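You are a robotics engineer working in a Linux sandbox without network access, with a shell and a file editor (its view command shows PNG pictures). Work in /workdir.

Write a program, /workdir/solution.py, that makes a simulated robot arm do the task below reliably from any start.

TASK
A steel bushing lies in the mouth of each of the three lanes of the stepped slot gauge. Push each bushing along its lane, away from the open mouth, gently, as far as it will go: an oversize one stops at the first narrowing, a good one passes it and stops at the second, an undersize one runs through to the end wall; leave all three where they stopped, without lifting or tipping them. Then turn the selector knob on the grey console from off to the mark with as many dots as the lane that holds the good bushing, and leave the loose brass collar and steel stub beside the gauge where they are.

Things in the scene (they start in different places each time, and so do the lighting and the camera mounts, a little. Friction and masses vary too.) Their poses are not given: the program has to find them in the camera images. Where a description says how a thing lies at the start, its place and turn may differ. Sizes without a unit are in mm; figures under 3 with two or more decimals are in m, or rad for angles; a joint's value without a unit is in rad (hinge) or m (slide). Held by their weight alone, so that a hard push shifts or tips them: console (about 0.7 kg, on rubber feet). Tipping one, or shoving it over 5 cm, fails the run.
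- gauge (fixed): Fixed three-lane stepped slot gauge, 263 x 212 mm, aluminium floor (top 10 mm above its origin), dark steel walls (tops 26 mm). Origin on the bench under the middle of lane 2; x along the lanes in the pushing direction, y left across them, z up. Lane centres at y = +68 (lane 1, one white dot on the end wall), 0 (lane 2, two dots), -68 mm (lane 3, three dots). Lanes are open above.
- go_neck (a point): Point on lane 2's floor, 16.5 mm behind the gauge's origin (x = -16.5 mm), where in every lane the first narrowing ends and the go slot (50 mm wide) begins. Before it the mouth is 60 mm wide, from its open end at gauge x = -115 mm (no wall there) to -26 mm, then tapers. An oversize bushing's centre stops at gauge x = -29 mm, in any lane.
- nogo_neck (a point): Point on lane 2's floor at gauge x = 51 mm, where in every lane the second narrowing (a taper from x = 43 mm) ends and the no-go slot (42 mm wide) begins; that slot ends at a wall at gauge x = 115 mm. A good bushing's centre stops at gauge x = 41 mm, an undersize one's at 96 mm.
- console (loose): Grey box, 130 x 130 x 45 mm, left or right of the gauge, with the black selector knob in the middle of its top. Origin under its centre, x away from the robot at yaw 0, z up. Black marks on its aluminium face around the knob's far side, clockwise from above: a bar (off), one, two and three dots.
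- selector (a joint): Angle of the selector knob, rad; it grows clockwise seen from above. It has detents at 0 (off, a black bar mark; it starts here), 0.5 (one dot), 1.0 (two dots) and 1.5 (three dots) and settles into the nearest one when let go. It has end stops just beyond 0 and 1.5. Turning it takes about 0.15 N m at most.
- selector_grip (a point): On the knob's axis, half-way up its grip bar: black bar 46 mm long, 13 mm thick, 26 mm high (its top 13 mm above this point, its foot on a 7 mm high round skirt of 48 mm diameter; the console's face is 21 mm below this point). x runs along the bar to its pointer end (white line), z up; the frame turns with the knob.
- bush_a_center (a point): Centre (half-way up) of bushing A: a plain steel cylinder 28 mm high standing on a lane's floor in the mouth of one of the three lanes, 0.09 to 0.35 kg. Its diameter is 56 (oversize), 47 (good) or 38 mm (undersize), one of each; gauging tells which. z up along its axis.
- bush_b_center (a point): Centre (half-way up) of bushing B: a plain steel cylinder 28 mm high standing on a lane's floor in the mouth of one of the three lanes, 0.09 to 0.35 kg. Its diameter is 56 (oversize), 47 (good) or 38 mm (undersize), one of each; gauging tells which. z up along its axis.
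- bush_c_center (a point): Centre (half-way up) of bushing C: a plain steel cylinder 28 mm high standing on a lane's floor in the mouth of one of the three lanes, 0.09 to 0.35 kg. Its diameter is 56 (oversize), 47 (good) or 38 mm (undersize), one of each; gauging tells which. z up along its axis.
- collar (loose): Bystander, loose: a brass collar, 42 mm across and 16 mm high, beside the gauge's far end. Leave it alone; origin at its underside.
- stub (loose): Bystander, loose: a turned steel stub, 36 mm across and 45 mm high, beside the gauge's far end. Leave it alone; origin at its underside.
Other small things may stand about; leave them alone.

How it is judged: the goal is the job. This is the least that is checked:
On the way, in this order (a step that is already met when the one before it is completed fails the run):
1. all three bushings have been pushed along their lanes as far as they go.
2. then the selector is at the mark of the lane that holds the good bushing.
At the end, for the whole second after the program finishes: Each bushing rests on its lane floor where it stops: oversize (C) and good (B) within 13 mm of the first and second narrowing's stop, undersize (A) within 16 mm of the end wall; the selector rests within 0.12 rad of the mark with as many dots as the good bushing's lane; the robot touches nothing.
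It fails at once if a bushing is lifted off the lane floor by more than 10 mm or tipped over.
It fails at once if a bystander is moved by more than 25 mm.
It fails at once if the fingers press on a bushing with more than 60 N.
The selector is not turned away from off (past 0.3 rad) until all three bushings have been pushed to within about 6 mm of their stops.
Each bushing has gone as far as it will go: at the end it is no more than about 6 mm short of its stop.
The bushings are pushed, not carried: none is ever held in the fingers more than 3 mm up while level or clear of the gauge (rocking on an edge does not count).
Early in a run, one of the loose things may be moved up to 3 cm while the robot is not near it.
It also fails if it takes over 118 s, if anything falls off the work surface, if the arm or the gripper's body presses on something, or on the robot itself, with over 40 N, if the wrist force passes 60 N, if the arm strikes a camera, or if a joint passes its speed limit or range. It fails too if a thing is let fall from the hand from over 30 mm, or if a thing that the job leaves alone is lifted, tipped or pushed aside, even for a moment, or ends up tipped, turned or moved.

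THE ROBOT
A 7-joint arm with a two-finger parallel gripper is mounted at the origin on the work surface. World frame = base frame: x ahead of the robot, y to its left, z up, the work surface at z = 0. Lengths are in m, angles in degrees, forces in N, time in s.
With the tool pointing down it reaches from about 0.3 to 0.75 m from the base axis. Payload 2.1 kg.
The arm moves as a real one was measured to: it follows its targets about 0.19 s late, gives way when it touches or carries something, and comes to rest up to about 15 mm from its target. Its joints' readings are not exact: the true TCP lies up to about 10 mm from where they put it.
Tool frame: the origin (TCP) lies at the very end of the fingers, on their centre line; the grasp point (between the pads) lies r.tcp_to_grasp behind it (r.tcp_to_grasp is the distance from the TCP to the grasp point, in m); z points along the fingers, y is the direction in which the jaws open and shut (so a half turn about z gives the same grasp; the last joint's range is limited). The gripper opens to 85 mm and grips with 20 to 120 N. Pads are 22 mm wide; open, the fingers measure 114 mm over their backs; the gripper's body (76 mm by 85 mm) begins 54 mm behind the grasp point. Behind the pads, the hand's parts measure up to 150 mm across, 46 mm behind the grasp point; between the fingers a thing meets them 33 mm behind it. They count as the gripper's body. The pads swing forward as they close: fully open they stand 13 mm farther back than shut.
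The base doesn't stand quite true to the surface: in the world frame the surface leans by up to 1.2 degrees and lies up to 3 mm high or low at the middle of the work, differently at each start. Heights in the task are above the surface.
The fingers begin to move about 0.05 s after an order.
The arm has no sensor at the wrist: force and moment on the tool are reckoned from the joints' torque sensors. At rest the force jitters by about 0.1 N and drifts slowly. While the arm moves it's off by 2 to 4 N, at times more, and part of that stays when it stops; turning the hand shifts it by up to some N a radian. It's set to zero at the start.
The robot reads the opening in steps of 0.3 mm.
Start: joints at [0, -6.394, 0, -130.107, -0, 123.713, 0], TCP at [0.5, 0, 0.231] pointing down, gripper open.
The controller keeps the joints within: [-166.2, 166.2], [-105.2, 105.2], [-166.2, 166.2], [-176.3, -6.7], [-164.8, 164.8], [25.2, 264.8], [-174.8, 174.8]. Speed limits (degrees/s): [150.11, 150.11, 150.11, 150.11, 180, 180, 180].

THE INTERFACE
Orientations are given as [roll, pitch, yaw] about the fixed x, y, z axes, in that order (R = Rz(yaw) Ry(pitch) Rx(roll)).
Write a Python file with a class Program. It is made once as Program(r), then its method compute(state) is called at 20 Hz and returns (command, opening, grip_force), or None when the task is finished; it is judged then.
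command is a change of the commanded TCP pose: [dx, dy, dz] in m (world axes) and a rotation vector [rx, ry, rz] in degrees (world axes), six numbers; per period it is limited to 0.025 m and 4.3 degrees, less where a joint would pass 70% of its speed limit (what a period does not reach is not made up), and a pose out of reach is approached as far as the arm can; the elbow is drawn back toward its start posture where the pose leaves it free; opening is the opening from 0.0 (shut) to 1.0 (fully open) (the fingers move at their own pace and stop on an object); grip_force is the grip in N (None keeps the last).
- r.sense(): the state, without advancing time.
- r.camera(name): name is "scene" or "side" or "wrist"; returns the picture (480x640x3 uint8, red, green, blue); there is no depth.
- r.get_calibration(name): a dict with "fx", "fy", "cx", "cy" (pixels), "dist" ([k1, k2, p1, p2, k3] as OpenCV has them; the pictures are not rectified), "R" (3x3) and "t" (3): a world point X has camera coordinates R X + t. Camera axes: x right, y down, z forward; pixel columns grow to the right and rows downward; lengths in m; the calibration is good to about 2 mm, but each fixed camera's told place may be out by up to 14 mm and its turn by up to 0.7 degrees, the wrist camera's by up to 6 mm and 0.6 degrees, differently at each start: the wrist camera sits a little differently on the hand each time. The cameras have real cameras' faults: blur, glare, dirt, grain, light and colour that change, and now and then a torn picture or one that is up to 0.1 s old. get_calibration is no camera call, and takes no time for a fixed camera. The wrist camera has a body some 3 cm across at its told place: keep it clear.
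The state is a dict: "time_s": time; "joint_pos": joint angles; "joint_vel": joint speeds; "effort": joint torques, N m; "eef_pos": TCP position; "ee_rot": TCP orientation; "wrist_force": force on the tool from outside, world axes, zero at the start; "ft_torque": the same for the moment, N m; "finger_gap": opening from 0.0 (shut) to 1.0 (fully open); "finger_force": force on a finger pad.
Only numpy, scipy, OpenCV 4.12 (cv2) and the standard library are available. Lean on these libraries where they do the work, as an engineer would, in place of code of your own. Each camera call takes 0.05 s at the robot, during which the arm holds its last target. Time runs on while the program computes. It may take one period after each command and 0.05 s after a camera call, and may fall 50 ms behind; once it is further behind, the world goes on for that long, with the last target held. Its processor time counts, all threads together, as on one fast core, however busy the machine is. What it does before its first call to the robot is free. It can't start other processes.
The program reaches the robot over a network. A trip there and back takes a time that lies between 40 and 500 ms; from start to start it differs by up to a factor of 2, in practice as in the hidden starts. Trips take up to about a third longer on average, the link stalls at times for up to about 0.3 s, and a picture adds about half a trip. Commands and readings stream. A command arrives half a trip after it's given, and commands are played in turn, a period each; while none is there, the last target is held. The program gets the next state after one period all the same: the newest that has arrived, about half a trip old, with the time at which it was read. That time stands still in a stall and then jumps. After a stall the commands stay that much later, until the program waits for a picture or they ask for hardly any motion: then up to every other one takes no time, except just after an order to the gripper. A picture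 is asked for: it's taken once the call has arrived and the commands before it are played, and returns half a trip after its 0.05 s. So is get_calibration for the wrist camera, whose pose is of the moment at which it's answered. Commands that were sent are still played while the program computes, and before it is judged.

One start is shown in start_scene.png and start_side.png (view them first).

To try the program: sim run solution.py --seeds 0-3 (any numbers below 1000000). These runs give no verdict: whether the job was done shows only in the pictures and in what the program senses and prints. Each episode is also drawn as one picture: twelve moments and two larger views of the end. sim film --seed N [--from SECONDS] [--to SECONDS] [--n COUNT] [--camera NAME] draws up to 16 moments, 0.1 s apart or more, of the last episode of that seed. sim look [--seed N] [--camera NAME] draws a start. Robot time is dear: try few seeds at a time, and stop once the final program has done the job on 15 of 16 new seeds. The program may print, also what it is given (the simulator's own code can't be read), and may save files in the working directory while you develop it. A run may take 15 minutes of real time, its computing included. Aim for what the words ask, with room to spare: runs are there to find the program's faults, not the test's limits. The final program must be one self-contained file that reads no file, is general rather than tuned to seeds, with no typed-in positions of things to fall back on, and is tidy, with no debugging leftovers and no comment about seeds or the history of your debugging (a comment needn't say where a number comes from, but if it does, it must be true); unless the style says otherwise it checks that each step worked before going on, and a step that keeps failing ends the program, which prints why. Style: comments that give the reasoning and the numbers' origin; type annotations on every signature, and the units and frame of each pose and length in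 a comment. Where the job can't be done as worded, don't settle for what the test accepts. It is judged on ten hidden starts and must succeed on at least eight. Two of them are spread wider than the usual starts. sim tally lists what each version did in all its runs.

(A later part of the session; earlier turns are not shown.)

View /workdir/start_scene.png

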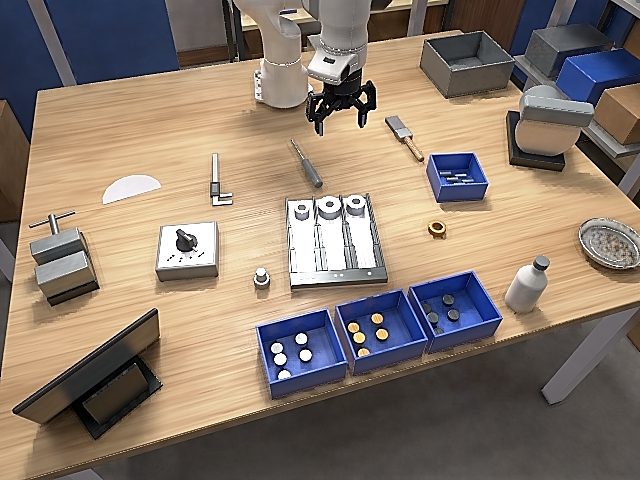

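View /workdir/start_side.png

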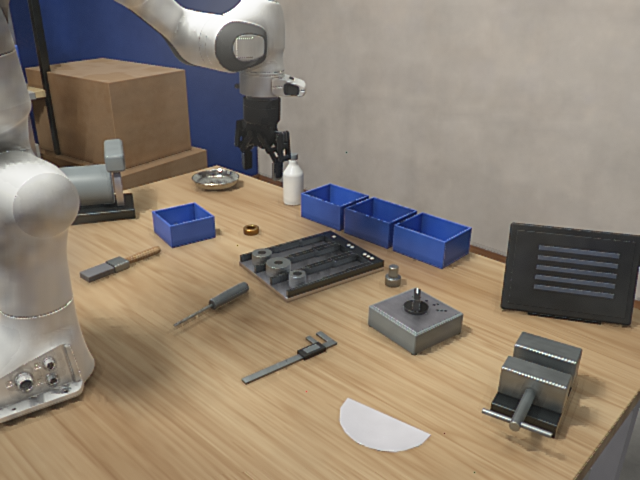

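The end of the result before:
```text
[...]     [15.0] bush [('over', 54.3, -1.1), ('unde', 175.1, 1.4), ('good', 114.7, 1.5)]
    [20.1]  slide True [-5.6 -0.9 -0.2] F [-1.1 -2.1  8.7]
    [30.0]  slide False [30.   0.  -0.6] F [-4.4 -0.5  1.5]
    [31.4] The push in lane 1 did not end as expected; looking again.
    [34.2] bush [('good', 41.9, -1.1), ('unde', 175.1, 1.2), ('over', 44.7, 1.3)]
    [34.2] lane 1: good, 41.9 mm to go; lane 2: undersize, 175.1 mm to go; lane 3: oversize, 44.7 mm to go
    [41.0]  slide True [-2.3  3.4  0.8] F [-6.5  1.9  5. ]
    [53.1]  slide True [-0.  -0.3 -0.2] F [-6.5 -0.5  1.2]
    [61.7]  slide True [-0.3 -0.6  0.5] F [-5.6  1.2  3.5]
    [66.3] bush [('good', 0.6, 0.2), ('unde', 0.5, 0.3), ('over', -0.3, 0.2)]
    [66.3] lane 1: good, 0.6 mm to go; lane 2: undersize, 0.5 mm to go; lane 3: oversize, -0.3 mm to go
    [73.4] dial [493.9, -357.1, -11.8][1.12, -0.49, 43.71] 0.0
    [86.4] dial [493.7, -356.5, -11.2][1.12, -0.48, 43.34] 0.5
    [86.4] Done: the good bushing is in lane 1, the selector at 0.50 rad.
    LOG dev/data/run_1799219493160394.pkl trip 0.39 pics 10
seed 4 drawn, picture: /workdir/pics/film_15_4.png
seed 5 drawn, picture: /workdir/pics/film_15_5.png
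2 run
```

```bash
cd /workdir; python3 - <<'E'
import ast
s=open('solution.py').read()
for n in ast.walk(ast.parse(s)):
    if isinstance(n,ast.FunctionDef):
        assert n.returns is not None and all(a.annotation or a.arg=='self' for a in n.args.args),n.name
print(len(s.splitlines()),max(map(len,s.splitlines())),'seed' in s)
E
md5sum solution.py; sim run solution.py --seeds 100-103; sim run solution.py --seeds 104-107
```

```text
722 103 False
177c589b7cc99d8d6defb49700e53857  solution.py
seed 100: ran (77.41 s, 0.1 s of it while the program computed)
  peaks (forces smoothed over 0.04 s; joint_speed as a share of its limit): {'wrist_N': 11.54, 'joint_speed': 0.42}
  printed:
    lane 1: good, 0.0 mm to go; lane 2: undersize, 0.4 mm to go; lane 3: oversize, -0.1 mm to go
    Done: the good bushing is in lane 1, the selector at 0.48 rad.
seed 101: ran (81.58 s, 0.12 s of it while the program computed)
  peaks (forces smoothed over 0.04 s; joint_speed as a share of its limit): {'wrist_N': 12.32, 'joint_speed': 0.42}
  printed:
    lane 1: oversize, 0.0 mm to go; lane 2: good, 0.6 mm to go; lane 3: undersize, 0.4 mm to go
    Done: the good bushing is in lane 2, the selector at 1.00 rad.
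seed 102: ran (76.12 s, 0.15 s of it while the program computed)
  peaks (forces smoothed over 0.04 s; joint_speed as a share of its limit): {'wrist_N': 11.7, 'joint_speed': 0.42}
  printed:
    lane 1: oversize, 0.1 mm to go; lane 2: undersize, 0.1 mm to go; lane 3: good, 0.2 mm to go
    Done: the good bushing is in lane 3, the selector at 1.50 rad.
seed 103: ran (75.38 s, 0.12 s of it while the program computed)
  peaks (forces smoothed over 0.04 s; joint_speed as a share of its limit): {'wrist_N': 11.67, 'joint_speed': 0.43}
  printed:
    lane 1: undersize, 0.5 mm to go; lane 2: good, 0.2 mm to go; lane 3: oversize, -0.1 mm to go
    Done: the good bushing is in lane 2, the selector at 1.00 rad.
seed 100 drawn, picture: /workdir/pics/film_19_100.png
seed 101 drawn, picture: /workdir/pics/film_19_101.png
seed 102 drawn, picture: /workdir/pics/film_19_102.png
seed 103 drawn, picture: /workdir/pics/film_19_103.png
4 run
seed 104: ran (80.51 s, 0.1 s of it while the program computed)
  peaks (forces smoothed over 0.04 s; joint_speed as a share of its limit): {'wrist_N': 11.91, 'joint_speed': 0.44}
  printed:
    lane 1: oversize, -0.1 mm to go; lane 2: undersize, 0.3 mm to go; lane 3: good, 0.6 mm to go
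    Done: the good bushing is in lane 3, the selector at 1.50 rad.
seed 105: ran (72.53 s, 0.1 s of it while the program computed)
  peaks (forces smoothed over 0.04 s; joint_speed as a share of its limit): {'wrist_N': 11.16, 'joint_speed': 0.42}
  printed:
    lane 1: good, 1.3 mm to go; lane 2: oversize, 0.5 mm to go; lane 3: undersize, 0.4 mm to go
    Done: the good bushing is in lane 1, the selector at 0.48 rad.
seed 106: ran (77.12 s, 0.1 s of it while the program computed)
  peaks (forces smoothed over 0.04 s; joint_speed as a share of its limit): {'wrist_N': 11.56, 'joint_speed': 0.42}
  printed:
    lane 1: oversize, 0.0 mm to go; lane 2: undersize, 0.9 mm to go; lane 3: good, 0.8 mm to go
    Done: the good bushing is in lane 3, the selector at 1.48 rad.
seed 107: ran (74.26 s, 0.11 s of it while the program computed)
  peaks (forces smoothed over 0.04 s; joint_speed as a share of its limit): {'wrist_N': 10.98, 'joint_speed': 0.42}
  printed:
    lane 1: undersize, 0.5 mm to go; lane 2: good, 0.2 mm to go; lane 3: oversize, -0.1 mm to go
    Done: the good bushing is in lane 2, the selector at 0.98 rad.
seed 104 drawn, picture: /workdir/pics/film_23_104.png
seed 105 drawn, picture: /workdir/pics/film_23_105.png
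seed 106 drawn, picture: /workdir/pics/film_23_106.png
seed 107 drawn, picture: /workdir/pics/film_23_107.png
4 run
```

```bash
cd /workdir; sim run solution.py --seeds 108-111; sim run solution.py --seeds 112-115; python3 - <<'E'
import cv2,glob,numpy as np
for n,r in (('a',range(100,108)),('b',range(108,116))):
    I=[cv2.resize(cv2.imread(glob.glob(f'pics/film_*_{s}.png')[0])[675:],None,fx=.8,fy=.8,interpolation=cv2.INTER_AREA) for s in r]
    cv2.imwrite(f'dev/{n}.jpg',np.vstack([np.hstack(I[k:k+2]) for k in range(0,8,2)]))
E
```

View /workdir/dev/a.jpg

View /workdir/dev/b.jpg

```text
seed 108: ran (87.57 s, 0.11 s of it while the program computed)
  peaks (forces smoothed over 0.04 s; joint_speed as a share of its limit): {'wrist_N': 12.13, 'joint_speed': 0.42}
  printed:
    lane 1: undersize, 1.4 mm to go; lane 2: good, 2.2 mm to go; lane 3: oversize, 1.5 mm to go
    Done: the good bushing is in lane 2, the selector at 0.98 rad.
seed 109: ran (81.95 s, 0.11 s of it while the program computed)
  peaks (forces smoothed over 0.04 s; joint_speed as a share of its limit): {'wrist_N': 12.07, 'joint_speed': 0.42}
  printed:
    lane 1: oversize, -0.0 mm to go; lane 2: undersize, 0.5 mm to go; lane 3: good, 0.4 mm to go
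    Done: the good bushing is in lane 3, the selector at 1.50 rad.
seed 110: ran (83.48 s, 0.12 s of it while the program computed)
  peaks (forces smoothed over 0.04 s; joint_speed as a share of its limit): {'wrist_N': 12.33, 'joint_speed': 0.42}
  printed:
    lane 1: oversize, 0.4 mm to go; lane 2: undersize, 0.6 mm to go; lane 3: good, 0.5 mm to go
    Done: the good bushing is in lane 3, the selector at 1.50 rad.
seed 111: ran (74.59 s, 0.17 s of it while the program computed)
  peaks (forces smoothed over 0.04 s; joint_speed as a share of its limit): {'wrist_N': 11.33, 'joint_speed': 0.43}
  printed:
    lane 1: oversize, -0.2 mm to go; lane 2: good, 0.2 mm to go; lane 3: undersize, 0.4 mm to go
    Done: the good bushing is in lane 2, the selector at 0.96 rad.
seed 108 drawn, picture: /workdir/pics/film_27_108.png
seed 109 drawn, picture: /workdir/pics/film_27_109.png
seed 110 drawn, picture: /workdir/pics/film_27_110.png
seed 111 drawn, picture: /workdir/pics/film_27_111.png
4 run
seed 112: ran (82.42 s, 0.11 s of it while the program computed)
  peaks (forces smoothed over 0.04 s; joint_speed as a share of its limit): {'wrist_N': 12.47, 'joint_speed': 0.42}
  printed:
    lane 1: oversize, 0.8 mm to go; lane 2: undersize, 0.6 mm to go; lane 3: good, 1.0 mm to go
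    Done: the good bushing is in lane 3, the selector at 1.46 rad.
seed 113: ran (76.0 s, 0.12 s of it while the program computed)
  peaks (forces smoothed over 0.04 s; joint_speed as a share of its limit): {'wrist_N': 11.35, 'joint_speed': 0.42}
  printed:
    lane 1: good, 0.4 mm to go; lane 2: oversize, -0.0 mm to go; lane 3: undersize, 0.4 mm to go
    Done: the good bushing is in lane 1, the selector at 0.50 rad.
seed 114: ran (77.67 s, 0.12 s of it while the program computed)
  peaks (forces smoothed over 0.04 s; joint_speed as a share of its limit): {'wrist_N': 11.41, 'joint_speed': 0.42}
  printed:
    lane 1: good, 0.4 mm to go; lane 2: undersize, 0.4 mm to go; lane 3: oversize, -0.1 mm to go
    Done: the good bushing is in lane 1, the selector at 0.44 rad.
seed 115: ran (80.66 s, 0.11 s of it while the program computed)
  peaks (forces smoothed over 0.04 s; joint_speed as a share of its limit): {'wrist_N': 11.89, 'joint_speed': 0.42}
  printed:
    lane 1: oversize, 0.6 mm to go; lane 2: good, 1.3 mm to go; lane 3: undersize, 0.6 mm to go
    Done: the good bushing is in lane 2, the selector at 0.96 rad.
seed 112 drawn, picture: /workdir/pics/film_31_112.png
seed 113 drawn, picture: /workdir/pics/film_31_113.png
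seed 114 drawn, picture: /workdir/pics/film_31_114.png
seed 115 drawn, picture: /workdir/pics/film_31_115.png
4 run
```

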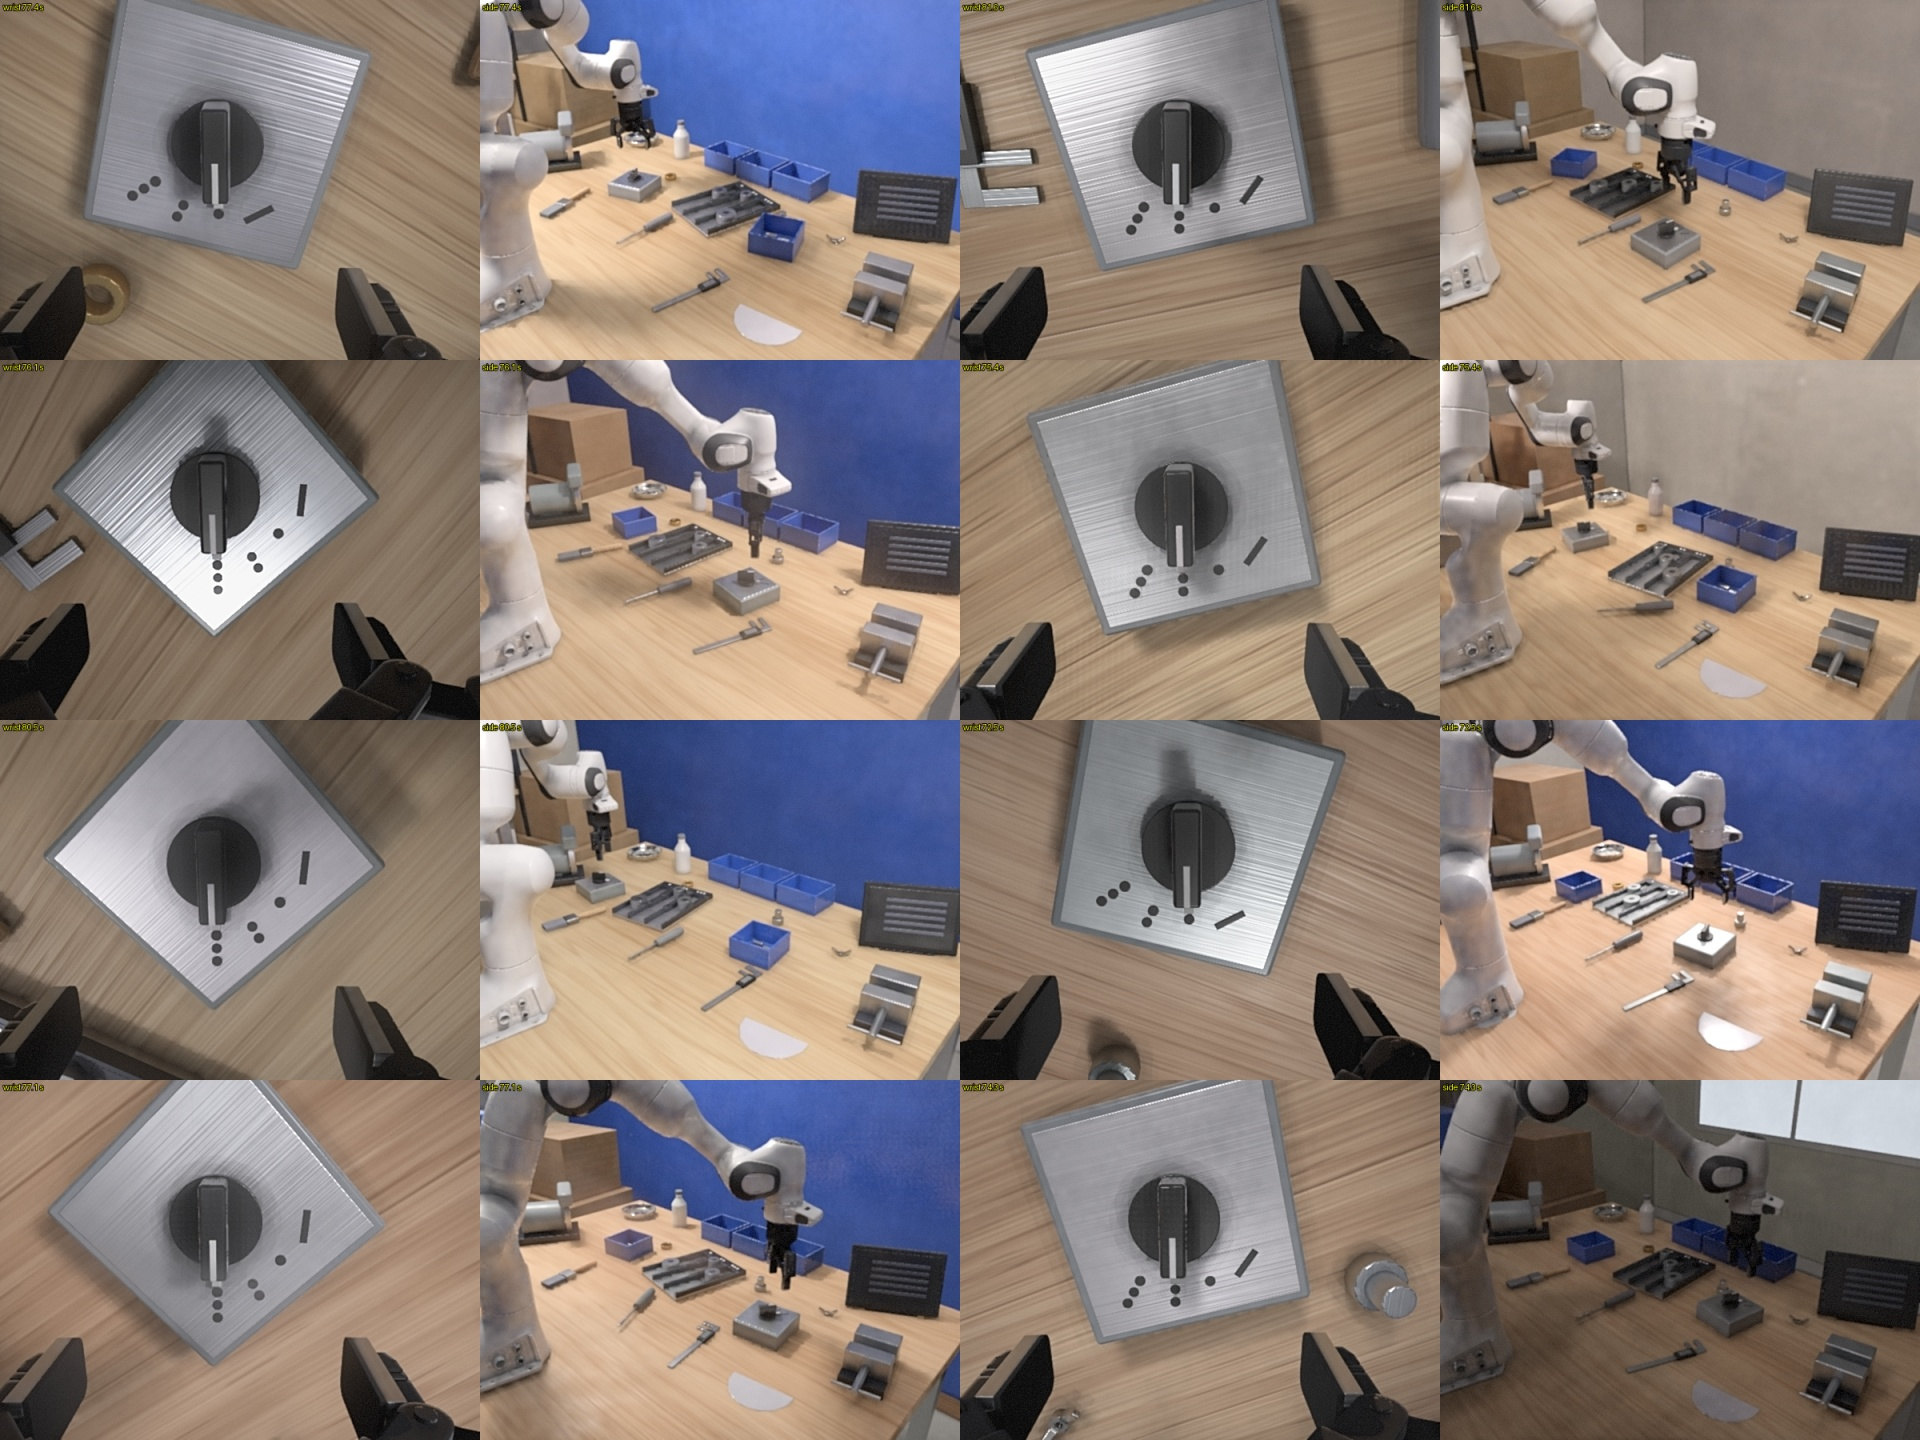

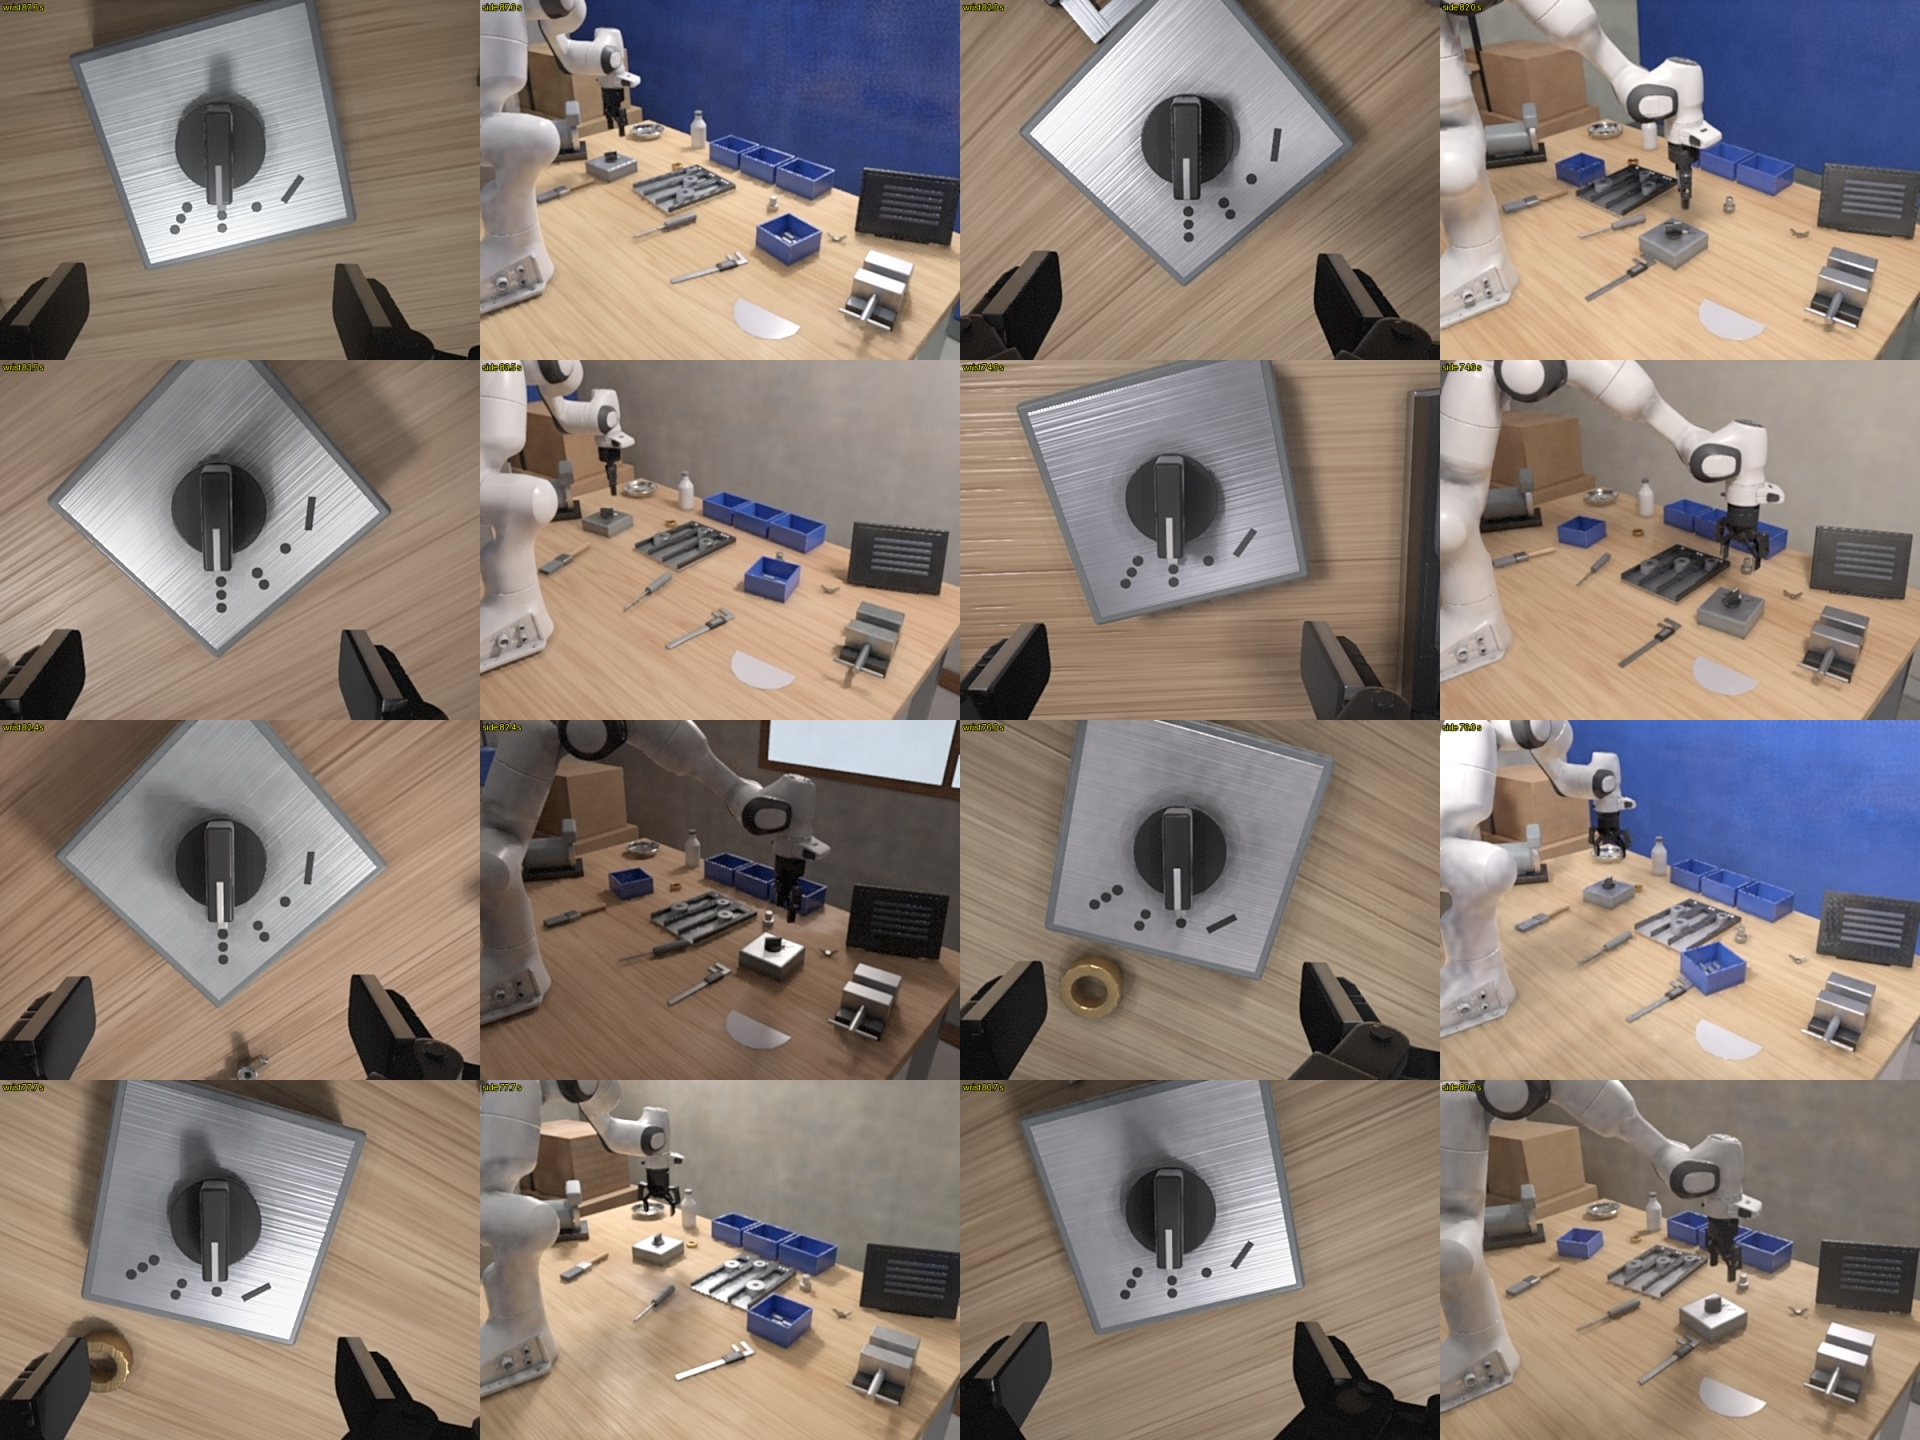

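```bash
cd /workdir; f=$(sim film --seed 114 --from 38.5 --to 44 --n 9 --camera side | grep -o '/workdir.*png'); cp $f dev/f.png; sim tally; md5sum solution.py
```

View /workdir/dev/f.png

```text
version 1, dev/probe.py: 4 runs, on seeds 0-3; peak wrist force 2 N, highest fall 0 mm, largest shift of a thing to be left alone 0 mm
version 2, dev/logged.py: 2 runs, on seeds 0-1; peak wrist force 18 N, highest fall 0 mm, largest shift of a thing to be left alone 0 mm
version 3, dev/logged.py: 3 runs, on seeds 0-2; peak wrist force 12 N, highest fall 0 mm, largest shift of a thing to be left alone 0 mm
version 4, dev/logged.py: 4 runs, on seeds 3-6; peak wrist force 13 N, highest fall 0 mm, largest shift of a thing to be left alone 0 mm
version 5, dev/logged.py: 2 runs, on seeds 4-5; peak wrist force 12 N, highest fall 0 mm, largest shift of a thing to be left alone 0 mm
version 6, solution.py as it stands: 16 runs, on seeds 100-115; peak wrist force 12 N, highest fall 0 mm, largest shift of a thing to be left alone 0 mm
177c589b7cc99d8d6defb49700e53857  solution.py
```

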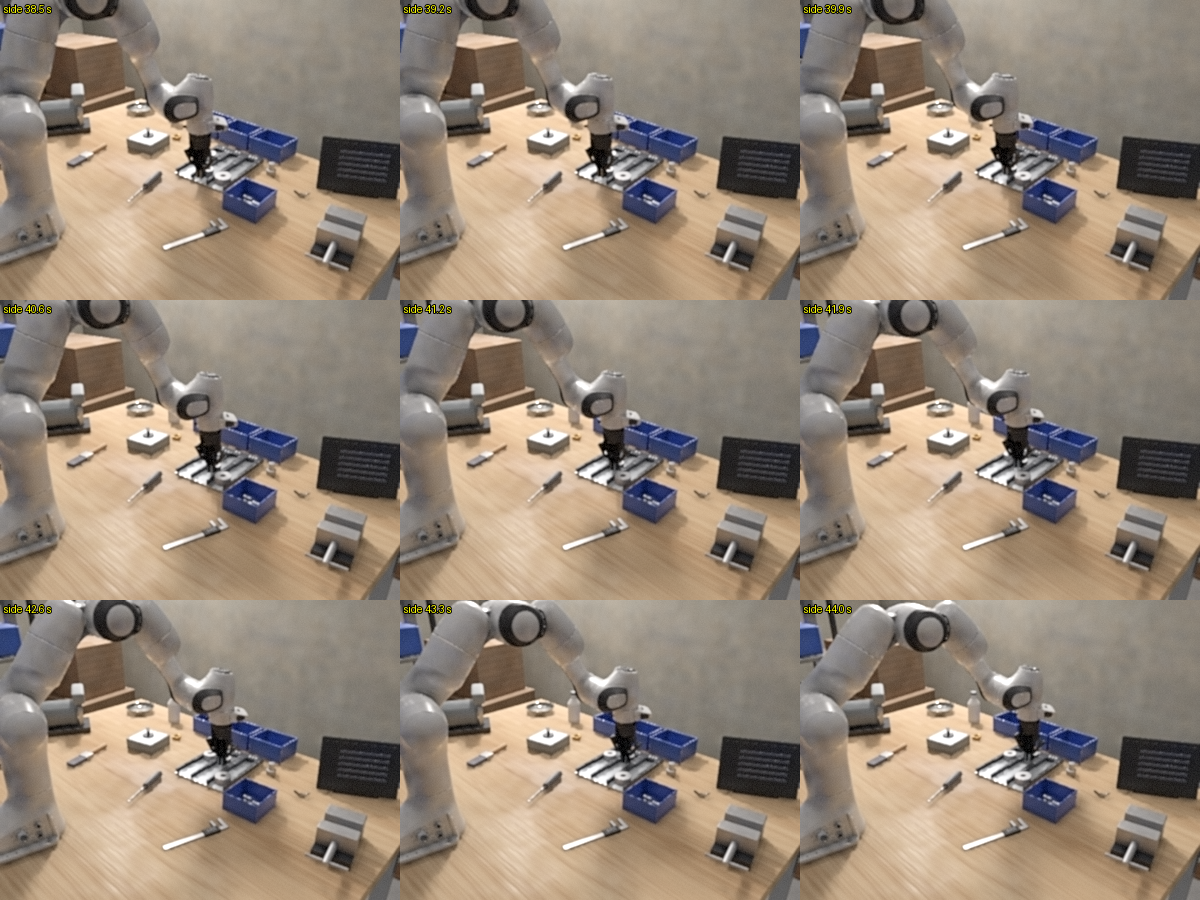

